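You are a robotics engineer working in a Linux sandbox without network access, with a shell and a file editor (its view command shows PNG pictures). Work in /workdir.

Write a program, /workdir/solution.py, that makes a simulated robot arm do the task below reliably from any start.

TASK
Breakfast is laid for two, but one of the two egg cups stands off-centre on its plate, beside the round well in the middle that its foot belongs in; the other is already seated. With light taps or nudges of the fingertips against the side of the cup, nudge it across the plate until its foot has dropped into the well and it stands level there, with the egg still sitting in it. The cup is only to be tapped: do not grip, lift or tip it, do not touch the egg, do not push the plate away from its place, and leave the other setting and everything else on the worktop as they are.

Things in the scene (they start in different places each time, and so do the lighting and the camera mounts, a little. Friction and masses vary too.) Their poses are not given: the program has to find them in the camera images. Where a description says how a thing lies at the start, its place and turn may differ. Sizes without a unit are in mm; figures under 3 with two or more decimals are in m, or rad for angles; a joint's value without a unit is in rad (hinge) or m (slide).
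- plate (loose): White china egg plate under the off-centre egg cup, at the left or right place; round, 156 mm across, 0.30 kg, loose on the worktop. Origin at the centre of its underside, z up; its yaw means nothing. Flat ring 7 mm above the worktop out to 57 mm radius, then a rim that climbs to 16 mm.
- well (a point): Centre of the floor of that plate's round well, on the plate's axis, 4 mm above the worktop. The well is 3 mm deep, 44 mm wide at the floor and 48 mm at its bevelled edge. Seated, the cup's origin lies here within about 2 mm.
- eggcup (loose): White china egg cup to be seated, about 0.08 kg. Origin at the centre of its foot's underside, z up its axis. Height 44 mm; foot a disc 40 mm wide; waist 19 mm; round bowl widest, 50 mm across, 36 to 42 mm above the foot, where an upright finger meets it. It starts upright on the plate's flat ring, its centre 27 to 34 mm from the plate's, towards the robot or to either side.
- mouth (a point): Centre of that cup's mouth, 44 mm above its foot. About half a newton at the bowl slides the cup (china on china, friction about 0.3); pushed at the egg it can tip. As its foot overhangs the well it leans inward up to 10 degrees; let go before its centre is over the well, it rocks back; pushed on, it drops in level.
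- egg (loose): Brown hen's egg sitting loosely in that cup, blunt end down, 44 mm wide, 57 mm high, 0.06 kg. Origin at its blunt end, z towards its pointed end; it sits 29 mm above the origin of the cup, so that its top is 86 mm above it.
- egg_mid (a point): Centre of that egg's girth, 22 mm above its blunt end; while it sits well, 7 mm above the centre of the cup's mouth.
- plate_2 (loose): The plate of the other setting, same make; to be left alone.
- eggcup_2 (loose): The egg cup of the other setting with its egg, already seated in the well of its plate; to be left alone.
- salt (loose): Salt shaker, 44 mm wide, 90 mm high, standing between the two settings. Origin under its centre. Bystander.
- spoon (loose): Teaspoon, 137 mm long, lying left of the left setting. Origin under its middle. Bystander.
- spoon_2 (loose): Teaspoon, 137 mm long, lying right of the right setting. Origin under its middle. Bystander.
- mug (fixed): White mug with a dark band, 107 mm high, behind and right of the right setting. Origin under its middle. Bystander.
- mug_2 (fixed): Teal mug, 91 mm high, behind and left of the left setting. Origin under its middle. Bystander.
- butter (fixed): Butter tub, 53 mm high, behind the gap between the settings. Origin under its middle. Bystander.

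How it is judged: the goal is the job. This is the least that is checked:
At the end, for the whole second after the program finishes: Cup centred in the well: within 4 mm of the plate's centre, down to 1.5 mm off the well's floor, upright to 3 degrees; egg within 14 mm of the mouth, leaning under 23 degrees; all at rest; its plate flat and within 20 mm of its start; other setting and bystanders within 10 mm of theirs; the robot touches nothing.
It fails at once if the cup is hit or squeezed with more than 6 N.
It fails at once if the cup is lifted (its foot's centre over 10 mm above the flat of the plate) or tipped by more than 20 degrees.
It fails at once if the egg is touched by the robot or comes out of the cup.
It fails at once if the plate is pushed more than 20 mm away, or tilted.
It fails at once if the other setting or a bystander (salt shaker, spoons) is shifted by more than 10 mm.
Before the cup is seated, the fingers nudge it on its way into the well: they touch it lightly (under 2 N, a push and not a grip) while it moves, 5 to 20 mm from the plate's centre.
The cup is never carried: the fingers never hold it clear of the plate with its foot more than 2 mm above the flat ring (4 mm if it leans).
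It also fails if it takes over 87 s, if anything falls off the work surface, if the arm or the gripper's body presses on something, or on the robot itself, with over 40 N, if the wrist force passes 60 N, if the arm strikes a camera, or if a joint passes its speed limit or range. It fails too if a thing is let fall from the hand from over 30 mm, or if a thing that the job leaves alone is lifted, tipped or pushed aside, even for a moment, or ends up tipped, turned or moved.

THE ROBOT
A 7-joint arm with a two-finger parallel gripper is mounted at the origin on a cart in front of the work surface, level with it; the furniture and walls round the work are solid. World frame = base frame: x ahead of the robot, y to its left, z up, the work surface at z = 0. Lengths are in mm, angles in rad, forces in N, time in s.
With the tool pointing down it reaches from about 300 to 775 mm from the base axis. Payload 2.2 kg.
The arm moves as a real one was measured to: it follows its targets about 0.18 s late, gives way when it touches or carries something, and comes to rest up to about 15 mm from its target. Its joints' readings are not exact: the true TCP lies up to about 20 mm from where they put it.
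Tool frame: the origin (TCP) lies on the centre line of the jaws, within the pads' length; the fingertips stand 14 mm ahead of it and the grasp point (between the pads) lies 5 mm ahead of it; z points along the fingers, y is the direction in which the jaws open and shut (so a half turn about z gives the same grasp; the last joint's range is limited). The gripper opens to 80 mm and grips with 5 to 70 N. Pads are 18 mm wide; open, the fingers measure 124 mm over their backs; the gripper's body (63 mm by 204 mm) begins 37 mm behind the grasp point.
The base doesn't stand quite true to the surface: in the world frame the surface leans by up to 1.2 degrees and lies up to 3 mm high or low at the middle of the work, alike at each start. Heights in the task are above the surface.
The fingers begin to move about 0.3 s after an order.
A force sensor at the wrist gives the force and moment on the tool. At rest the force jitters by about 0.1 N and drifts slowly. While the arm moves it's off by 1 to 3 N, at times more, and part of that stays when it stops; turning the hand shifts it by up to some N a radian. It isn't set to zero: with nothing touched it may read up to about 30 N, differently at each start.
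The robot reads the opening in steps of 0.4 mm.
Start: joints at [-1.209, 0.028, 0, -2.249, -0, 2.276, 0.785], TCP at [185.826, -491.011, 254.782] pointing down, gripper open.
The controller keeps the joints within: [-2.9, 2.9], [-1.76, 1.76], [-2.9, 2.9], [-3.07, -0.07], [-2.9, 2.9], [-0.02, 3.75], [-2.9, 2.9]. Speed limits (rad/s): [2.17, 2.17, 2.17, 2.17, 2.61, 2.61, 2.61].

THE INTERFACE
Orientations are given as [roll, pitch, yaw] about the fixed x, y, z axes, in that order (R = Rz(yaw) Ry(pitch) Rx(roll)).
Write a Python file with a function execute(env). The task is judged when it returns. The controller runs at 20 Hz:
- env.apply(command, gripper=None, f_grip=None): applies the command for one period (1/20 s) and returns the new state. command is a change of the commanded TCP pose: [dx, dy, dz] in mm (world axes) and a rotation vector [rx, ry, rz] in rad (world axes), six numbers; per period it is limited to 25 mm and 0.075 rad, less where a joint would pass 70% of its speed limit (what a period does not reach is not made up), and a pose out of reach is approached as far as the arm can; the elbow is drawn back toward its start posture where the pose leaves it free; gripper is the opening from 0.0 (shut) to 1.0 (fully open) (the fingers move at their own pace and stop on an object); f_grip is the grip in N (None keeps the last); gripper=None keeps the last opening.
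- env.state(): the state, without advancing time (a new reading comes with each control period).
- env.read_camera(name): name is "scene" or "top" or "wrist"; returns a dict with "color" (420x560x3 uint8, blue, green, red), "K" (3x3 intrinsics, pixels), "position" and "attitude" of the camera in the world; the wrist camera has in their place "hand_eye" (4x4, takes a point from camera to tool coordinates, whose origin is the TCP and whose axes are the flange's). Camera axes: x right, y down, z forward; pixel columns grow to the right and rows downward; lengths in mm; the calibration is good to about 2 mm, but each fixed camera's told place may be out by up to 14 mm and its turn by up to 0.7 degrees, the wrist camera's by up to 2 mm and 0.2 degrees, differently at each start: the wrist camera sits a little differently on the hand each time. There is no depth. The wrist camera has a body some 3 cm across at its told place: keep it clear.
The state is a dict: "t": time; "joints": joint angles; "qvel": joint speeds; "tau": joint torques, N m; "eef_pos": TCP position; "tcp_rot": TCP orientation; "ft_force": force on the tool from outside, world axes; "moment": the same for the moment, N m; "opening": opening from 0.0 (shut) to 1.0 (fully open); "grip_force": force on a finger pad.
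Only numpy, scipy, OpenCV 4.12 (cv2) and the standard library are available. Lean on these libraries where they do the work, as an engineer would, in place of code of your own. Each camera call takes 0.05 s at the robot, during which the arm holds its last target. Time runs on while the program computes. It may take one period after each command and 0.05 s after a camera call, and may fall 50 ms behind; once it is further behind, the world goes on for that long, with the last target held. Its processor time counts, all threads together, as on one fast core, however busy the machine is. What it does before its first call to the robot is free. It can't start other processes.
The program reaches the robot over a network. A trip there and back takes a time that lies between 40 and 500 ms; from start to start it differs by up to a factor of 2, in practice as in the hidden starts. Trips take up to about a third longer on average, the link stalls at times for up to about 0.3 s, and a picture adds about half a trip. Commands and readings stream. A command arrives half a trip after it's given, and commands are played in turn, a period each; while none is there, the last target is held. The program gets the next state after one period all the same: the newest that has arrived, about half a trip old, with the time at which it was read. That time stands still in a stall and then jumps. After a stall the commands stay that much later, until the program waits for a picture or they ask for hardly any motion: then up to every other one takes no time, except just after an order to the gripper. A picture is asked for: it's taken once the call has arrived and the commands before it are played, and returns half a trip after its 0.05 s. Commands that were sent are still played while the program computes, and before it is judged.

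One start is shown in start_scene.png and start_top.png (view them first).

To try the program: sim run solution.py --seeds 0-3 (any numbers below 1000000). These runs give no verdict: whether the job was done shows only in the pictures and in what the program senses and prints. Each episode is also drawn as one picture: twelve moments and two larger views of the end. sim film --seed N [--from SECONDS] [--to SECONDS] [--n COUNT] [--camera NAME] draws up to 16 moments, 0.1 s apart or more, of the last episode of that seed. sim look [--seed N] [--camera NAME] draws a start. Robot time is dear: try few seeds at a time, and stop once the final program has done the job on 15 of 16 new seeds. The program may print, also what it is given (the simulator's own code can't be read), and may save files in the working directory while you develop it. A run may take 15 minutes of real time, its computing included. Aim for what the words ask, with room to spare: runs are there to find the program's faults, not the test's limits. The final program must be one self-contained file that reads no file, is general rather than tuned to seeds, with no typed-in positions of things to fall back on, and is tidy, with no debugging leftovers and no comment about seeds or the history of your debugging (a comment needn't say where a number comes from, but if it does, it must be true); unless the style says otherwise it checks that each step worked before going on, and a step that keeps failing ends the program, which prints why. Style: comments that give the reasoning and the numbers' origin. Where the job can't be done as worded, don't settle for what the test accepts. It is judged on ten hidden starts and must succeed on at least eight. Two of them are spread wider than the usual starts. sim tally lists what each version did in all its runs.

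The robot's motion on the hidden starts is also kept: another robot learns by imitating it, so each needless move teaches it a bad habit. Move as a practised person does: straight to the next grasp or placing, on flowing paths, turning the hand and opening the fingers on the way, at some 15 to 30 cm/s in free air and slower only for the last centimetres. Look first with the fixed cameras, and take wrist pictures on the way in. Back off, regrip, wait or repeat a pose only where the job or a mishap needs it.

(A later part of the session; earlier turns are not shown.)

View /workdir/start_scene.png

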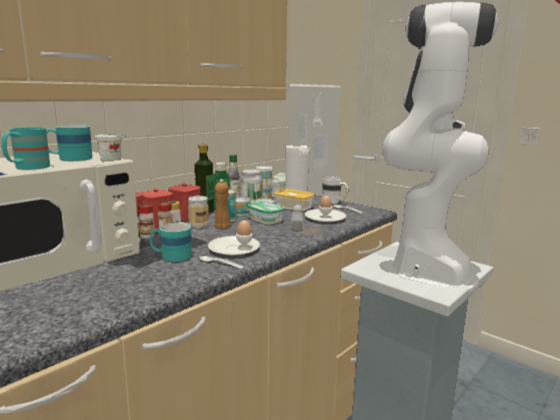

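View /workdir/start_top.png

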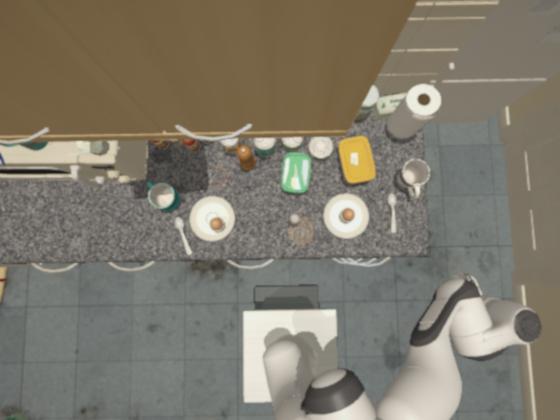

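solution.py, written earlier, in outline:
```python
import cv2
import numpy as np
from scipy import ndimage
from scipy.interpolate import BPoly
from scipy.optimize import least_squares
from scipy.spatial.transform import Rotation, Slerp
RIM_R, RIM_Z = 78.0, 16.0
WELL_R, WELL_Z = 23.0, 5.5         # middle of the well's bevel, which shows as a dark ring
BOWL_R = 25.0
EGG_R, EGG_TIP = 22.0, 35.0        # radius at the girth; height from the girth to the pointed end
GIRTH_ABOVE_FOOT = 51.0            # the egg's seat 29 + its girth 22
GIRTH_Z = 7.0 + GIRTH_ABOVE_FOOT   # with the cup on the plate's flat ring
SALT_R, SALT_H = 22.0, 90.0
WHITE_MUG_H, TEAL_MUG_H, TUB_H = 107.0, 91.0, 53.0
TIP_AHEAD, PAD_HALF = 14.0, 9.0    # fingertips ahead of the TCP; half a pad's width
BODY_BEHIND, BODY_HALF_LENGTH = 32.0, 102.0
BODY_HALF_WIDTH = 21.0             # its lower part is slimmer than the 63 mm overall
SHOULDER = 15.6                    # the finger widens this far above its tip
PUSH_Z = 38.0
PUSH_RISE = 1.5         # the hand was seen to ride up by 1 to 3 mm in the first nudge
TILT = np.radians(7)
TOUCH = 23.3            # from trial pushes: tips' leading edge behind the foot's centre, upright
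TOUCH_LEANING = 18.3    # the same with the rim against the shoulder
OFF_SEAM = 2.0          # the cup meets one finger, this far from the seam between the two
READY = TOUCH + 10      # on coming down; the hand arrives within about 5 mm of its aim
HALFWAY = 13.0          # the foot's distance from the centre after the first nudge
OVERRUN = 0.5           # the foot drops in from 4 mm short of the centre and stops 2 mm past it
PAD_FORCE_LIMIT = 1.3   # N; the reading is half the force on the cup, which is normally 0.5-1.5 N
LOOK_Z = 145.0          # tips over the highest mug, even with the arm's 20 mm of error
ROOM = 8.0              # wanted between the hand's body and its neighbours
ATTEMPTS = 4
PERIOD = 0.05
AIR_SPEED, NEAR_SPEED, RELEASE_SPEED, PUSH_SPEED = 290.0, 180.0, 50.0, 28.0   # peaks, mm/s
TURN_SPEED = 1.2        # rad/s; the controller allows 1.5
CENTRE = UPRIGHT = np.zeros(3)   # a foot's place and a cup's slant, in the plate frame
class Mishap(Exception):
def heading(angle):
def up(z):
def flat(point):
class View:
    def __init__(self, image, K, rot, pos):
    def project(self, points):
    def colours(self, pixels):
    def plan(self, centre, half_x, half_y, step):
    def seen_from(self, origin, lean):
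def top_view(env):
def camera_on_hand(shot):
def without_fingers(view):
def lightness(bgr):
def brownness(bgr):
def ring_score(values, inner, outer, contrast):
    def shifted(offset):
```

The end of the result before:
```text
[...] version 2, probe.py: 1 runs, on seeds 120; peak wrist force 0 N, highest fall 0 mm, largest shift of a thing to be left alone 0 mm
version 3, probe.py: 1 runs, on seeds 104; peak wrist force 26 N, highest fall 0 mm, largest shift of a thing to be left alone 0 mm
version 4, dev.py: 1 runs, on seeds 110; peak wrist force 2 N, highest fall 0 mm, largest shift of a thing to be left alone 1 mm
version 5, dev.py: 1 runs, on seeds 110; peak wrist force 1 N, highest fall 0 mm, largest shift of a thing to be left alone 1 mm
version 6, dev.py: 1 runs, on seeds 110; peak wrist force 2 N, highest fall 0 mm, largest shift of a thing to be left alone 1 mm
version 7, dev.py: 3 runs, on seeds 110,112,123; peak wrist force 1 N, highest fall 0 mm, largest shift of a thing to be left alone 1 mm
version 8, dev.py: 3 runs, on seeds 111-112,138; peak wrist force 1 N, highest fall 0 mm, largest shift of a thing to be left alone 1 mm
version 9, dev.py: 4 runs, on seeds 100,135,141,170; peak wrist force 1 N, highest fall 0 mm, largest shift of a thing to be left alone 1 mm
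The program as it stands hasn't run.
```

```bash
cd /workdir && sed -n 272,486p solution.py
```

```bash
cd /workdir && ls /workdir/pics | head -30; ls -t /workdir/d | head; find / -name "film_16_1*" 2>/dev/null | head; sim --help
```

```text
    darkest = np.nanmax(inside) - 1.0
    return np.where(inside > darkest, falling_edge(np.exp(light - np.nanmax(inside)), 4), 0 * light)


def well_response(colours):
    """A thin line with less blue than the china 2 mm to either side."""
    blue = ndimage.gaussian_filter1d(np.log(colours[..., 0] + 8), 2, truncate=2)
    sides = np.minimum(np.roll(blue, 8, axis=1), np.roll(blue, -8, axis=1))
    sides[:, :8] = sides[:, -8:] = np.nan
    return sides - blue


def fit_plate(view, origin, lean=None):
    """Refine the plate's origin on its rim; returns origin and lean. With no `lean` given, that
    is fitted too, which needs the well in view: it is concentric with the rim but lies lower."""
    def frame(x):
        return x[:3], Rotation.from_rotvec([x[3], x[4], 0.0]) if lean is None else lean

    def misfit(x):   # the last terms hold a fitted lean loosely to level
        local = view.seen_from(*frame(x))
        return np.r_[radii_at(local, rim, RIM_Z) - RIM_R, radii_at(local, well, WELL_Z) - WELL_R,
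                     20 * x[3:]]

    guess = np.r_[origin, 0.0, 0.0] if lean is None else origin
    well = np.zeros((0, 2))
    for reach, tolerance in ((14, 1.0), (6, 0.3), (5, 0.3)):
        local = view.seen_from(*frame(guess))
        rim = trace_circle(local, RIM_R, RIM_Z, reach, rim_response, 0.12)
        if len(rim) < 20:
            raise Mishap("the wrist camera shows too little of the plate's rim")
        if lean is None and reach < 10:
            well = trace_circle(local, WELL_R, WELL_Z, 4.5, well_response, 0.06)
        fit = least_squares(misfit, guess, loss="cauchy", f_scale=tolerance, x_scale="jac",
                            max_nfev=15, ftol=1e-4)
        guess = fit.x
    if np.sum(np.abs(fit.fun[:len(rim)]) < 0.6) < 20:
        raise Mishap("the outline in the wrist picture is not the plate's")
    return frame(guess)


def fit_egg(view, centre, slant):
    """Fit the egg's outline in the plate frame, from a guess. Returns the centre of its girth
    and its slant (the level part of its axis). The egg hides most of the white cup, but it rides
    on the cup's axis and leans with it."""
    latitude = np.linspace(-0.7, np.pi / 2, 36)[:, None, None]
    spokes = heading(np.linspace(0, 2 * np.pi, 72, endpoint=False))
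    shell = (EGG_R * np.cos(latitude) * spokes
             + np.where(latitude > 0, EGG_TIP, EGG_R) * np.sin(latitude) * up(1)).reshape(-1, 3)
    normals = spokes[:, :2]

    def pixels_of(points, x):
        return view.project(Rotation.from_rotvec([-x[4], x[3], 0]).apply(points) + x[:3])

    def misfit(x):   # the girth's height and the slant are held loosely to what is expected
        return np.r_[np.sum((pixels_of(outermost[found], x) - edge) * normals[found], axis=1),
                     0.3 * (x[2] - centre[2]), 3 * (x[3:] - slant[:2])]

    guess = np.r_[centre, slant[:2]]
    for reach, tolerance in ((55, 8.0), (20, 2.0), (6, 0.5)):   # pixels
        outermost = shell[(pixels_of(shell, guess) @ normals.T).argmax(axis=0)]
        offsets = np.arange(-reach, reach + 0.01, 0.5)
        pixels = pixels_of(outermost, guess)
        colours = view.colours(pixels[:, None] + normals[:, None] * offsets[:, None])
        found, at = strongest(falling_edge(brownness(colours), 5), offsets, 0.06)
        found &= outermost[:, 2] > -6   # the cup's rim is 7 mm below the girth
        if found.sum() < 28:
            raise Mishap("the wrist camera shows too little of the egg")
        edge = (pixels + normals * at[:, None])[found]
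        fit = least_squares(misfit, guess, loss="cauchy", f_scale=tolerance, max_nfev=12,
                            x_scale=[1, 1, 1, 0.02, 0.02], ftol=1e-4)
        guess = fit.x
    if np.sum(np.abs(fit.fun[:-3]) < 1.0) < 28:
        raise Mishap("the outline in the wrist picture is not the egg's")
    return guess[:3], flat(guess[3:])


def camera_offset(view):
    """How far the wrist camera sits from its told place (up to 2 mm), across its line of sight,
    from where the black pads show in a picture in the tool frame. Seen on the plane of the
    fingers' side, averaged over 40 starts, they span 18.8 mm by 14.3 mm round PAD_MIDDLE."""
    pad_middle = np.array([PAD_HALF, 0.0, 4.6])
    step = 0.1
    offsets = np.arange(-150, 151) * step
    z, y = np.meshgrid(offsets, offsets, indexing="ij")
    light = lightness(view.colours(view.project(pad_middle + np.dstack([0 * y, y, z]))))

    def dark_band(profile, half_width):
        """The shift, within 4 mm, at which a dark band has the best edges on both sides."""
        edges = falling_edge(profile, 8)
        shifts, half = np.arange(-40, 41), round(half_width / step)
        score = np.tanh(4 * edges[150 + shifts - half]) - np.tanh(4 * edges[150 + shifts + half])
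        return step * np.average(shifts, weights=np.maximum(score - 0.8 * score.max(), 1e-9))

    seen = np.array([0.0, dark_band(light[abs(offsets) < 3].mean(axis=0), 9.4),
                     dark_band(light[:, abs(offsets) < 6].mean(axis=1), 7.15)])
    sight = (pad_middle - view.pos) / np.linalg.norm(pad_middle - view.pos)
    return sight * (seen @ sight) - seen


def find_plate(view, expected):
    """The plate's origin from scratch, within 60 mm of where it is expected."""
    points, colours = view.plan(expected + up(RIM_Z), 150, 150, 2.5)
    score = ring_score(lightness(colours), (RIM_R - 8) / 2.5, (RIM_R + 8) / 2.5, 0.5)
    score *= np.linalg.norm((points - expected)[..., :2], axis=-1) < 60
    found = peaks(score, points, max(0.3, 0.85 * score.max()))
    if not found:
        raise Mishap("the plate is not where the top camera showed it")
    return found[0] - up(RIM_Z)


# ======================================================================== the arm

# Link table (a, d, alpha) of a Franka Panda, whose joint limits and start pose this arm has.
LINKS = [(0, 333, 0), (0, 0, -np.pi / 2), (0, 316, np.pi / 2), (82.5, 0, np.pi / 2),
         (-82.5, 384, -np.pi / 2), (0, 0, np.pi / 2), (88, 0, np.pi / 2)]
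LAST_JOINT_TO_TCP = 205.6
# The arm behaves like springs (N m/rad at the joints; N/m and N m/rad at the TCP) that pull it
# to its target against dry friction (N m). The values are fitted to logged moves.
JOINT_SPRINGS = np.diag([41, 34, 72, 25, 36, 31, 8.3])
TCP_SPRINGS = np.diag([310, 310, 310, 7.8, 7.8, 7.8])
FRICTION = np.array([0.56, 1.03, 0.52, 1.15, 0.83, 0.46, 0.38])
LAST_JOINT_LIMIT = 2.9
JOINT_SPEEDS = np.array([2.17] * 4 + [2.61] * 3)
# Where the pose leaves the elbow free, the controller draws the joints back to the start posture
# by about these shares each period (also fitted to logged moves).
START_JOINTS = np.array([-1.209, 0.028, 0, -2.249, 0, 2.276, 0.785])
ELBOW_RETURN = np.array([0.001, 0.004, 0.036, 0.15, 0.03, 0.042, 0])
METRES = np.array([1000, 1000, 1000, 1, 1, 1])   # from m and rad to mm and rad


def jacobian(joints):
    """TCP velocity (m) and turn for each joint."""
    pose, origins, axes = np.eye(4), [], []
    for (a, d, alpha), angle in zip(LINKS, joints):
        ca, sa, c, s = np.cos(alpha), np.sin(alpha), np.cos(angle), np.sin(angle)
        pose = pose @ [[c, -s, 0, a], [s * ca, c * ca, -sa, -d * sa],
                       [s * sa, c * sa, ca, d * ca], [0, 0, 0, 1]]
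        origins.append(pose[:3, 3])
        axes.append(pose[:3, 2])
    tcp = origins[-1] + LAST_JOINT_TO_TCP * axes[-1]
    return np.hstack([np.cross(axes, tcp - origins) / 1000, axes]).T


def difference(start, end):
    """Shift and turn from one pose (position, rotation) to another."""
    return np.r_[end[0] - start[0], (end[1] * start[1].inv()).as_rotvec()]


def joint_step(joints, change):
    """How the controller moves the joints for a small change of pose, and the Jacobian there."""
    J = jacobian(joints)
    inverse = J.T @ np.linalg.inv(J @ J.T + 1e-4 * np.eye(6))   # damped: finite everywhere
    elbow = (np.eye(7) - inverse @ J) @ (ELBOW_RETURN * (START_JOINTS - joints))
    return inverse @ (change / METRES) + elbow, J


def interpolate(at, marks, points):
    return np.transpose([np.interp(at, marks, axis) for axis in points.T])


def progress(duration, ramp):
    """Share of a move done after each period, at a steady speed between smooth ramps."""
    count = int(np.ceil((duration + ramp) / PERIOD))
    t = (np.arange(count) + 0.5) * PERIOD
    rise = np.clip(t / ramp, 0, 1)
    rise = rise * rise * (3 - 2 * rise)
    speed = rise * rise[::-1]
    return np.cumsum(speed) / speed.sum()


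def arc(start, end):
    """Poses, one a period, on an arc round the base: the straight line to the far plate passes
    inside the arm's reach. The yaw takes the way round that suits the last joint."""
    def coordinates(pos, rot):
        azimuth = np.arctan2(pos[1], pos[0])
        yaw, pitch, roll = rot.as_euler("ZYX")
        # The last joint is in mid-range with the hand turned 45 degrees from the arm's plane.
        middle = azimuth + np.pi / 4
        yaw = middle + (yaw - middle + np.pi) % (2 * np.pi) - np.pi
        return np.array([np.hypot(pos[0], pos[1]), azimuth, pos[2], yaw, pitch, roll % (2 * np.pi)])

    first = coordinates(*start)
    span = coordinates(*end) - first
    length = np.linalg.norm([span[0], span[1] * (first[0] + span[0] / 2), span[2]])
    duration = max(length / AIR_SPEED, np.linalg.norm(span[3:]) / TURN_SPEED)
    way = first + progress(duration, 0.6)[:, None] * span
    return list(zip(way[:, :1] * heading(way[:, 1]) + way[:, 2:3] * up(1),
                    Rotation.from_euler("ZYX", way[:, 3:])))


def curve(poses, speed, ramp):
    """Poses, one a period, from the first to the last, on a Bezier curve drawn towards those
    between."""
    points = np.array([pos for pos, _ in poses])
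    path = BPoly(points[:, None], [0, 1])(np.linspace(0, 1, 40))
    along = np.r_[0, np.cumsum(np.linalg.norm(np.diff(path, axis=0), axis=1))]
    turn = difference(poses[0], poses[-1])[3:]
    done = progress(max(along[-1] / speed, np.linalg.norm(turn) / TURN_SPEED), ramp)
    return list(zip(interpolate(done * along[-1], along, path),
                    Rotation.from_rotvec(done[:, None] * turn) * poses[0][1]))


class Arm:
    """Streams poses to the robot, fingers shut. Friction alone would leave the TCP some 7 mm off,
    on a side that changes whenever a joint reverses, so each target is sent ahead by the stretch
    that the springs need to overcome it. What is left is measured at every stop."""

    def __init__(self, env):
        self.env = env
        self.pose, self.joints = self.measured()   # where the arm is meant to be
        self.sliding = np.zeros(7)                 # each joint's friction, from -1 to 1
        self.lead = np.zeros(6)                    # target less pose, due to that friction

    def measured(self):
        state = self.env.state()
```

```text
film_12_111.png
film_12_112.png
film_12_138.png
film_16_100.png
film_16_135.png
film_16_141.png
film_16_170.png
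film_1_1.png
film_2_120.png
film_3_104.png
film_4_110.png
film_5_110.png
film_6_110.png
film_9_110.png
film_9_112.png
film_9_123.png
look_1.png
look_2.png
look_3.png
look_4.png
look_5.png
look_6.png
look_7.png
look_8.png
part_0_110.png
part_1_110.png
r327322.pkl
r337621.pkl
r330275.pkl
r333832.pkl
r366179.pkl
r331665.pkl
r348847.pkl
x.npy
r339712.pkl
r327477.pkl
/workdir/pics/film_16_141.png
/workdir/pics/film_16_170.png
/workdir/pics/film_16_135.png
/workdir/pics/film_16_100.png
usage: sim [-h] {run,look,film,tally} ...

positional arguments:
  {run,look,film,tally}

options:
  -h, --help            show this help message and exit
```

View /workdir/pics/film_16_135.png

View /workdir/pics/film_16_170.png

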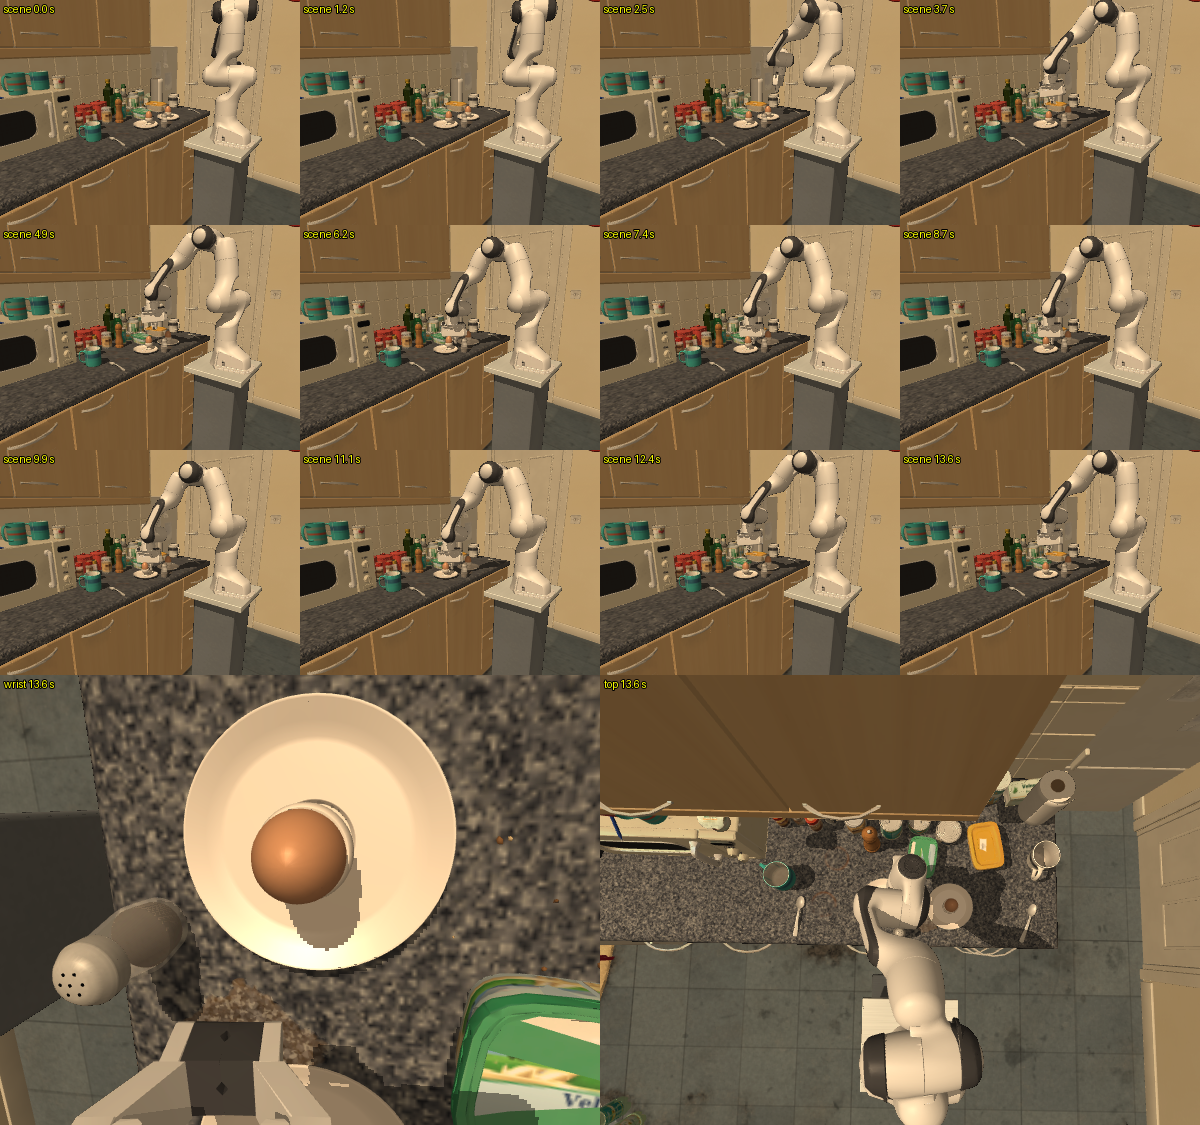

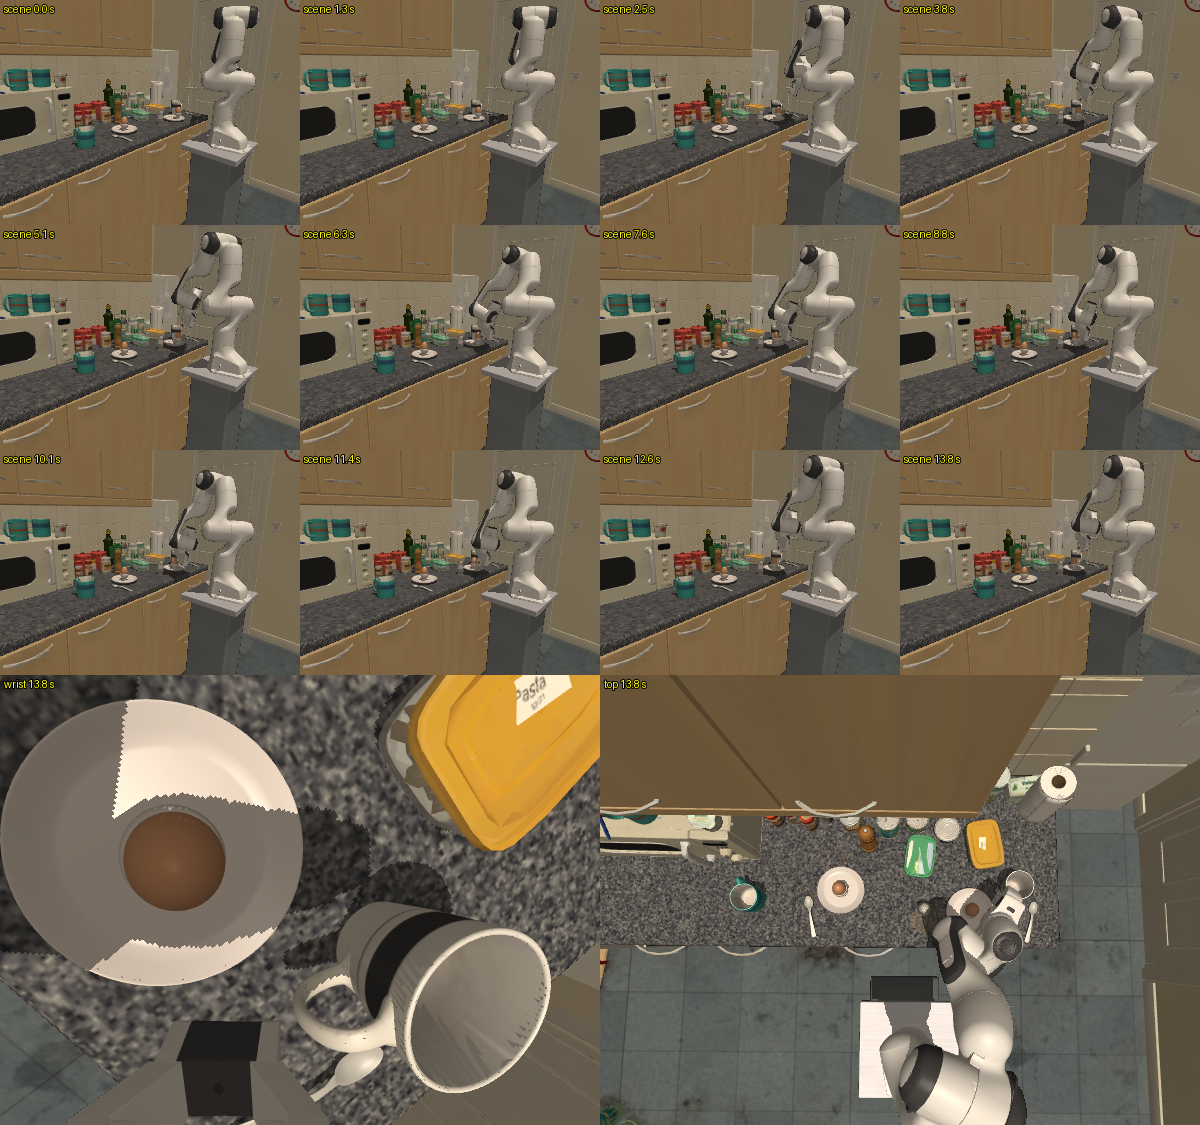

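```bash
cd /workdir && cat > inj.py <<'EOF'

_nudge=Job.nudge;_n=[0]
def _short(self,overrun):
    _n[0]+=1
    return _nudge(self,-8 if _n[0]==1 else overrun)
Job.nudge=_short
EOF
cat solution.py wrap.py inj.py > dev.py; sim run dev.py --seeds 141,100
```

```text
seed 141: ran (14.69 s, 0.12 s of it while the program computed)
  peaks (forces smoothed over 0.04 s; joint_speed as a share of its limit): {'wrist_N': 1.25, 'joint_speed': 0.46}
  printed:
    plate [ 412. -239.    7.] lean [-1.3 -1.5] yaw -59 roll 0.0 f 1 clear 34 cam [1.2 0.4 1.1]
     t 3.1 tip [-55.1  -7.9 137.2] q5-7 [-0.1  2.8  1.5] grip 0.00 | egg [-32.3   0.9] z 58.6 slant [0. 0.] own [1.3 0.8] foot [-32.3   0.9]
     t 5.3 tip [-63.4  -4.3  37.8] q5-7 [-0.8  3.1  2.1] grip 0.00 | egg [-31.8  -0.6] z 58.9 slant [0. 0.] own [0.6 0.3] foot [-31.8  -0.6]
     t 7.5 tip [-30.7   1.7  38.2] q5-7 [-0.6  3.1  1.9] grip 0.03 | egg [-5.9 -0.5] z 57.7 slant [7.8 1.2] own [0.6 0.3] foot [-12.8  -1.5]
     t 9.2 tip [-33.2   0.6  36.7] q5-7 [-0.5  3.1  1.8] grip 0.00 | egg [-2.7 -0.5] z 57.2 slant [5.1 2. ] own [0.6 0.3] foot [-7.2 -2.3]
    Attempt 1 failed: the cup's foot is 7.6 mm off centre and it leans by 5.4 degrees.
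     t 11.6 tip [-33.   -0.8  38.2] q5-7 [-0.3  3.1  1.7] grip 0.00 | egg [ 3.  -0.7] z 55.5 slant [-0.1 -0.3] own [0.6 0.3] foot [ 3.1 -0.4]
    The cup stands level in its well.
    log r337621
seed 100: ran (21.3 s, 0.42 s of it while the program computed)
  peaks (forces smoothed over 0.04 s; joint_speed as a share of its limit): {'wrist_N': 1.31, 'joint_speed': 0.22}
  printed:
    plate [501. 213.   1.] lean [-0.9 -1.5] yaw -100 roll 0.0 f -1 clear 67 cam [0.8 0.8 0.9]
     t 4.9 tip [ 19.6 -14.1 141.5] q5-7 [-0.3  2.4  0. ] grip 0.00 | egg [-27.9  -1.8] z 57.9 slant [0. 0.] own [-0.4 -0.6] foot [-27.9  -1.8]
     t 7.1 tip [-55.3  -0.3  35. ] q5-7 [-0.4  2.5  0.1] grip 0.00
     t 9.1 tip [-33.3   4.9  39.2] q5-7 [-0.3  2.6  0.1] grip 0.08
    plate [498. 217.   3.] lean [-0.9 -1.5] yaw -96 roll 0.0 f -1 clear 87 cam [0.8 0.8 0.9]
     t 12.0 tip [ 31.4   0.1 145. ] q5-7 [-0.2  2.4 -0.1] grip 0.00 | egg [-1.7 -0.1] z 57.0 slant [6.6 1.4] own [-0.5 -0.6] foot [-7.6 -1.4]
    Attempt 1 failed: the cup's foot is 7.7 mm off centre and it leans by 6.8 degrees.
    plate [498. 217.   3.] lean [-0.9 -1.5] yaw -86 roll 0.0 f -1 clear 81 cam [0.8 0.8 0.9]
     t 13.6 tip [ 22.7  -1.5 144.3] q5-7 [-0.2  2.4 -0.3] grip 0.00 | egg [-1.8  0.3] z 57.1 slant [7.1 0.2] own [-0.6 -0.5] foot [-8.1  0.1]
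     t 15.8 tip [-42.4  -3.6  35. ] q5-7 [-0.2  2.6 -0.1] grip 0.00
    plate [498. 217.   3.] lean [-0.9 -1.5] yaw -87 roll 0.0 f -1 clear 78 cam [0.8 0.8 0.9]
     t 19.4 tip [ 29.7   4.5 148.7] q5-7 [-0.2  2.4 -0.3] grip 0.00 | egg [ 3.  -0.2] z 55.4 slant [0.4 0.6] own [-0.6 -0.5] foot [ 2.6 -0.7]
    The cup stands level in its well.
    log r327322
seed 100 drawn, picture: /workdir/pics/film_18_100.png
seed 141 drawn, picture: /workdir/pics/film_18_141.png
2 run
```

```bash
cd /workdir && cat > inj.py <<'EOF'

_nudge=Job.nudge;_n=[0];_pose=Job.pose
def _side(self,overrun):
    _n[0]+=1
    if _n[0]>1: return _nudge(self,overrun)
    keep=self.origin.copy();f=self.foot
    a=np.arctan2(-f[1],-f[0])+np.radians(18)
    self.touched=True
    self.posture=Posture(-heading(a),self.posture.roll,self.posture.facing)
    self.arm.move([self.pose(f,TOUCH+4)]*2+[self.pose(f+np.linalg.norm(f)*heading(a),TOUCH_LEANING+1)],PUSH_SPEED,0.3,PAD_FORCE_LIMIT)
    self.expect(CENTRE,UPRIGHT)
Job.nudge=_side
EOF
cat solution.py wrap.py inj.py > dev.py; sim run dev.py --seeds 141,111
```

```text
seed 141: ran (20.28 s, 0.12 s of it while the program computed)
  peaks (forces smoothed over 0.04 s; joint_speed as a share of its limit): {'wrist_N': 1.25, 'joint_speed': 0.46}
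  printed:
    plate [ 412. -239.    7.] lean [-1.3 -1.6] yaw -59 roll 0.0 f 1 clear 34 cam [1.2 0.4 1.1]
     t 3.1 tip [-54.9  -7.8 137.3] q5-7 [-0.1  2.8  1.5] grip 0.00 | egg [-32.2   0.9] z 58.6 slant [0. 0.] own [1.1 0.8] foot [-32.2   0.9]
     t 5.3 tip [-63.2  -4.2  37.8] q5-7 [-0.8  3.1  2.1] grip 0.00 | egg [-31.7  -0.6] z 59.0 slant [0. 0.] own [0.6 0.4] foot [-31.7  -0.6]
     t 8.7 tip [-31.4   2.2  38.8] q5-7 [-0.5  3.1  1.4] grip 0.00 | egg [1.  1.2] z 56.8 slant [ 2.6 -3.6] own [0.7 0.2] foot [-1.4  4.4]
    Attempt 1 failed: the cup's foot is 4.6 mm off centre and it leans by 4.5 degrees.
    plate [ 411. -237.    7.] lean [-1.3 -1.6] yaw -115 roll 7.5 f -1 clear 10 cam [1.2 0.4 1.1]
     t 13.0 tip [ 23.2  -0.1 145. ] q5-7 [-0.3  2.8 -0.6] grip 0.00 | egg [-1.1 -0. ] z 56.2 slant [2.9 1.3] own [0.  0.7] foot [-3.8 -1.1]
     t 15.2 tip [-34.3  -2.5  37.7] q5-7 [-0.5  2.9 -0.6] grip 0.00
    plate [ 411. -238.    6.] lean [-1.3 -1.6] yaw -98 roll 0.0 f -1 clear 28 cam [1.2 0.4 1.1]
     t 18.4 tip [ 29.1   1.9 145.9] q5-7 [-0.2  2.6 -1. ] grip 0.00 | egg [1.8 0.3] z 55.1 slant [-2.1  0.7] own [0.2 0.6] foot [ 3.7 -0.4]
    The cup stands level in its well.
    log r337621
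seed 111: ran (21.61 s, 0.12 s of it while the program computed)
  peaks (forces smoothed over 0.04 s; joint_speed as a share of its limit): {'wrist_N': 1.56, 'joint_speed': 0.5}
  printed:
    plate [453. 104.   4.] lean [-0.8 -1.4] yaw 6 roll 0.0 f 1 clear 22 cam [0.5 0.3 0.5]
     t 4.3 tip [-50.7 -11.4 138.5] q5-7 [0.2 2.8 0.8] grip 0.00 | egg [-28.7  -1.1] z 57.8 slant [0. 0.] own [0.1 0.3] foot [-28.7  -1.1]
     t 6.8 tip [-62.2  -4.9  38.5] q5-7 [-0.6  3.2  1.4] grip 0.00 | egg [-28.6  -1.2] z 58.2 slant [0. 0.] own [-0.4 -0.6] foot [-28.6  -1.2]
     t 10.3 tip [-30.6   1.2  39.1] q5-7 [-0.3  3.1  0.7] grip 0.00 | egg [-1.3 -0.7] z 56.5 slant [ 1.3 -4.1] own [-0.6 -0.5] foot [-2.5  3. ]
    Attempt 1 failed: the cup's foot is 3.9 mm off centre and it leans by 4.3 degrees.
    plate [453. 103.   3.] lean [-0.8 -1.4] yaw -21 roll 0.0 f 1 clear 73 cam [0.5 0.3 0.5]
     t 13.9 tip [-22.4   1.1 145.1] q5-7 [-0.2  2.7  1.6] grip 0.00 | egg [-0.5 -0.4] z 56.4 slant [ 5.  -1.4] own [-0.  -0.7] foot [-4.9  0.8]
     t 16.0 tip [-35.7  -3.6  36.2] q5-7 [-0.7  3.   2.2] grip 0.00 | egg [ 0.2 -1.1] z 56.4 slant [ 4.8 -0.2] own [ 0.1 -0.7] foot [-4.1 -0.9]
     t 18.5 tip [-31.9   1.2  39.7] q5-7 [-0.6  3.   2.1] grip 0.00 | egg [ 3.5 -1. ] z 55.2 slant [0.6 0.1] own [ 0.1 -0.7] foot [ 2.9 -1.1]
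    The cup stands level in its well.
    log r366179
seed 111 drawn, picture: /workdir/pics/film_20_111.png
seed 141 drawn, picture: /workdir/pics/film_20_141.png
2 run
```

```bash
cd /workdir && cat bench2.py | head -60; cat > back.py <<'EOF'
import pickle,numpy as np,cv2
from solution import *
log,pics=pickle.load(open('d/r366179.pkl','rb'))
class E:
    def read_camera(s,n): return pics[0][0]
v=top_view(E());print(v.pos,v.rot.as_euler('xyz'))
ims=[]
for z in (0,90):
    p,c=v.plan(np.array([560.,0,z]),280,620,1.0)
    im=np.nan_to_num(c)[::-1,::-1].astype('u1').copy()
    for x in range(300,850,100):
        r=int(840-x);cv2.line(im,(0,r),(1240,r),(0,255,255),1);cv2.putText(im,str(x),(2,r-2),0,.5,(0,255,255))
    for y in range(-600,601,200):
        cv2.putText(im,str(y),(620-y,550),0,.5,(0,255,255))
    ims.append(im)
cv2.imwrite('m.png',np.vstack(ims))
EOF
python3 back.py
```

View /workdir/m.png

```text
from bench import Env,x
import solution as S,numpy as np,pickle,cv2,sys,kin
from solution import *
from multiprocessing import Pool
cam=pickle.load(open('d/p_353712.pkl','rb'))['top']
# hand surface points (tool frame): fingers, body with its rounded edge
H=[(sx*w,y,z) for sx in(-1,1) for w,z in((9,14),(9,6),(10.7,-2),(10.7,-10),(11,-20)) for y in np.linspace(-14,14,9)]
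Bd=np.array([(sx*w,y,z) for sx in(-1,1) for w,z in((15,-32),(17.6,-34.7),(20,-39),(21,-50)) for y in np.linspace(-60,60,41)]);H=np.array(H)
def eggd(P):
    r=np.hypot(P[:,0],P[:,1]);h=P[:,2]-58;ph=np.linspace(-.3,np.pi/2,40)
    return np.hypot(r[:,None]-22*np.cos(ph),h[:,None]-np.where(ph>0,35,22)*np.sin(ph)).min()
def trial(s):
    rng=np.random.default_rng(s);e=Env(rng);c=dict(cam,color=cv2.imread(f'looks/top_{s}.png'));rc=e.read_camera
    e.read_camera=lambda n:c if n=='top' else rc(n)
    J=Job(e);O=J.origin.copy();F=J.foot.copy();J.origin=O+rng.uniform(-22,22,3)*[1,1,.4];J.foot=F+rng.uniform(-3,3,3)*[1,1,0];out=[];marks=[];qd=[];ap=e.apply
    def apply(*a,**k): r=ap(*a,**k);qd.append(e.qd);return r
    e.apply=apply
    def look():
        J.arm.look();J.origin=O;marks.append(len(e.tr))
        if not J.touched: J.foot=F
        if len(marks)==2: out.extend(J.miss(F,33.3))
        if len(marks)==3: out.extend(J.miss(J.foot,18.3))
        J.cup_seen=True
    J.look=look;J.run();T=np.array(e.tr);p=J.posture
    tips=np.array([[ (t[:3,3]-J.pose(CENTRE,0)[0])@a for a in(p.ahead,p.left,up(1))] for t in T]);k=marks[2]+tips[marks[2]:marks[2]+40,0].argmax();kk=marks[2]+np.argmax(tips[marks[2]:,2]>40);k=marks[2]+tips[marks[2]:kk,0].argmax()
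    out.extend(tips[k]-[-17.8,0,0]);kc=marks[1]+np.argmax(tips[marks[1]:,0]>-np.linalg.norm(F)-23);out.append(tips[kc,2])
    g=lambda ts,Q,c:min(eggd(Q@t[:3,:3].T+t[:3,3]-O-c) for t in ts)
    HB=np.vstack([H,Bd]);kr=k+np.argmax(tips[k:,2]>4)
    out+=[g(T[marks[0]:marks[1]],HB,F),g(T[kc-1:kc],Bd,F),g(T[kr:],HB,up(-3)-2*p.ahead),tips[kr,0]]
    out+=[abs(np.array(e.qs)[:,6]).max(),(abs(np.diff(qd,axis=0))/JOINT_SPEEDS*20).max(),len(T)/20,np.degrees(p.roll),p.facing,p.clearance(F,J.tops),s]
    return out
if __name__=='__main__':
    np.set_printoptions(suppress=True,linewidth=220,precision=1)
    with Pool(4) as P: R=np.array(P.map(trial,range(100,180)))
    print('down uvz| half uvz| end uvz| zc | egg: down body rise, u at rise | q7 spd T roll f clear')
    for f in(np.mean,np.std,np.min,np.max): print(f(R,0))
    print(R[(R[:,-4]!=0)|(R[:,-3]<0)|(abs(R[:,:9]).max(1)>3.5)])
[ 366.17924169   38.00798085 1360.93093563] [-3.03812313  0.0067717  -1.60210454]
```

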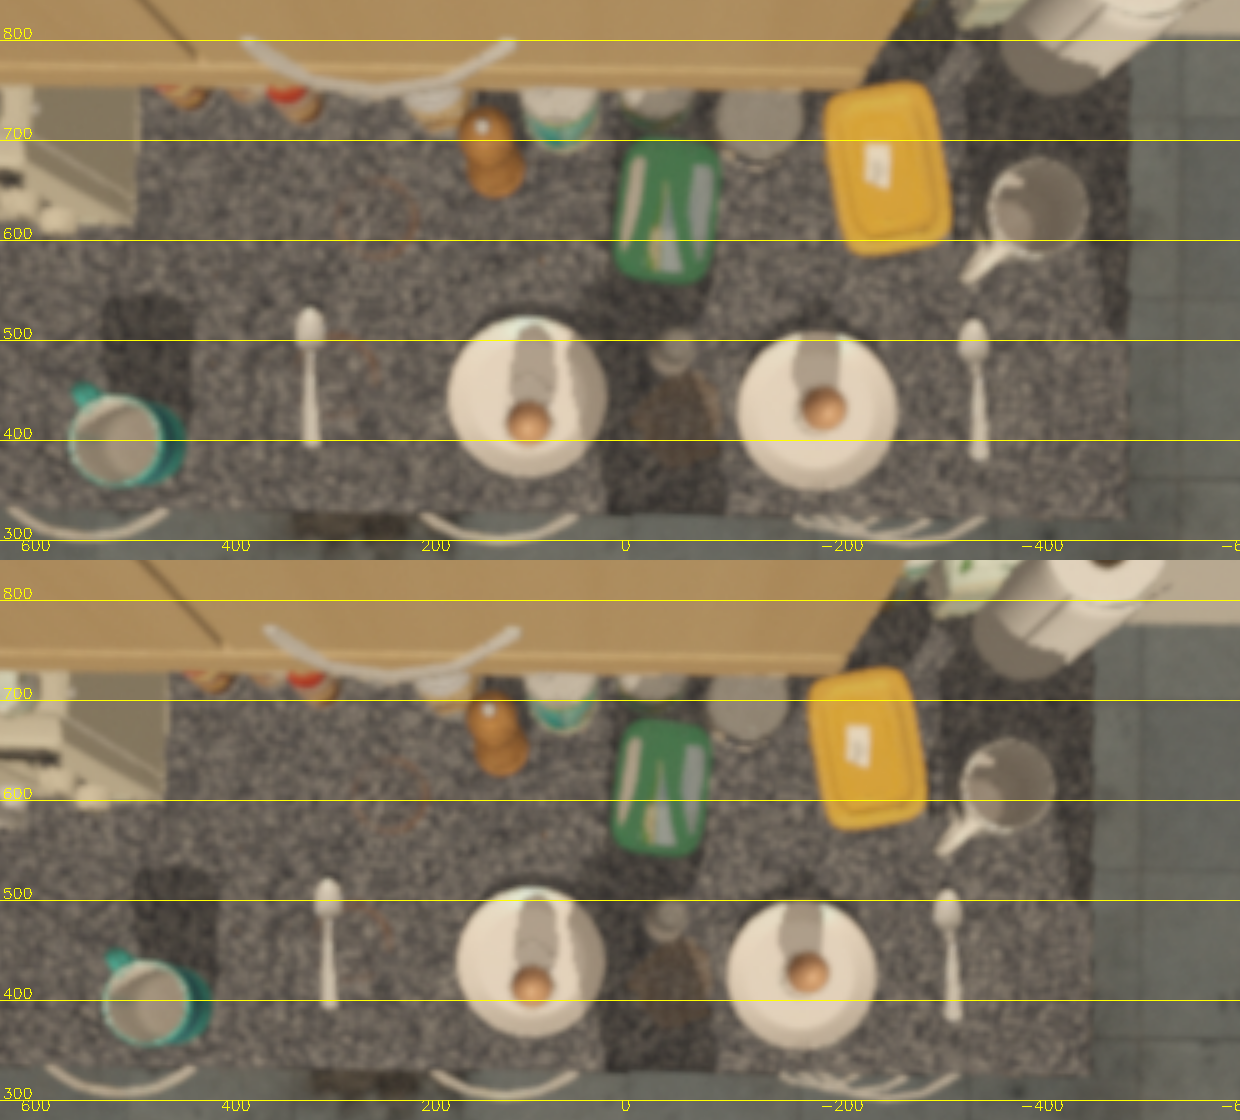

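```bash
cd /workdir && cat > back.py <<'EOF'
import pickle,numpy as np,cv2
from solution import *
cam=pickle.load(open('d/p_353712.pkl','rb'))['top']
R=[]
for s in range(100,180):
    class E:
        def read_camera(_,n): return dict(cam,color=cv2.imread(f'looks/top_{s}.png'))
    o,f,t=survey(top_view(E()));P=choose_posture(f,t,1)
    C=np.array([(x,y,-40) for x in(-31,31) for y in(-102,102)])
    m=max((o+P.tcp(f,b,38)+P.rot.apply(C))[:,0].max() for b in(47,-12))
    R.append([s,*o[:2],np.linalg.norm(f),np.degrees(np.arctan2(-f[1],-f[0])),m,P.clearance(f,t),np.degrees(P.roll)])
R=np.array(R);np.set_printoptions(suppress=True,precision=0,linewidth=200)
print(R.min(0),R.max(0));print(R[np.argsort(-R[:,5])[:8]]);print(R[np.argsort(R[:,6])[:10]])
EOF
OMP_NUM_THREADS=1 python3 back.py
```

```text
[ 100.  352. -289.   24. -106.  379.    4.  -20.] [179. 531. 294.  34. 102. 608. 109.  18.]
[[ 167.  487.  162.   30.  -99.  608.   32.    0.]
 [ 165.  483.  256.   34.  102.  608.   88.    0.]
 [ 168.  531.  262.   28.   50.  607.   41.    0.]
 [ 100.  457.  243.   29. -106.  590.   61.    0.]
 [ 125.  486.  215.   28.  -79.  588.   21.    0.]
 [ 145.  478.  141.   32.  -72.  576.   43.    0.]
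 [ 131.  496.  264.   32.  -61.  574.    9.   12.]
 [ 102.  475.   82.   30.  -65.  574.    9.  -12.]]
[[ 135.  462.  103.   31.   86.  567.    4.   12.]
 [ 170.  422. -180.   30.   62.  491.    6.  -20.]
 [ 138.  411.  124.   31.   85.  490.    8.  -20.]
 [ 117.  413.  200.   31.  -34.  465.    8.    5.]
 [ 161.  424. -108.   31.  -46.  488.    8.   12.]
 [ 116.  423.  182.   30.   50.  485.    8.  -15.]
 [ 120.  473.  171.   32.   41.  523.    9.  -15.]
 [ 136.  480.  222.   31.  -45.  547.    9.    5.]
 [ 102.  475.   82.   30.  -65.  574.    9.  -12.]
 [ 131.  496.  264.   32.  -61.  574.    9.   12.]]
```

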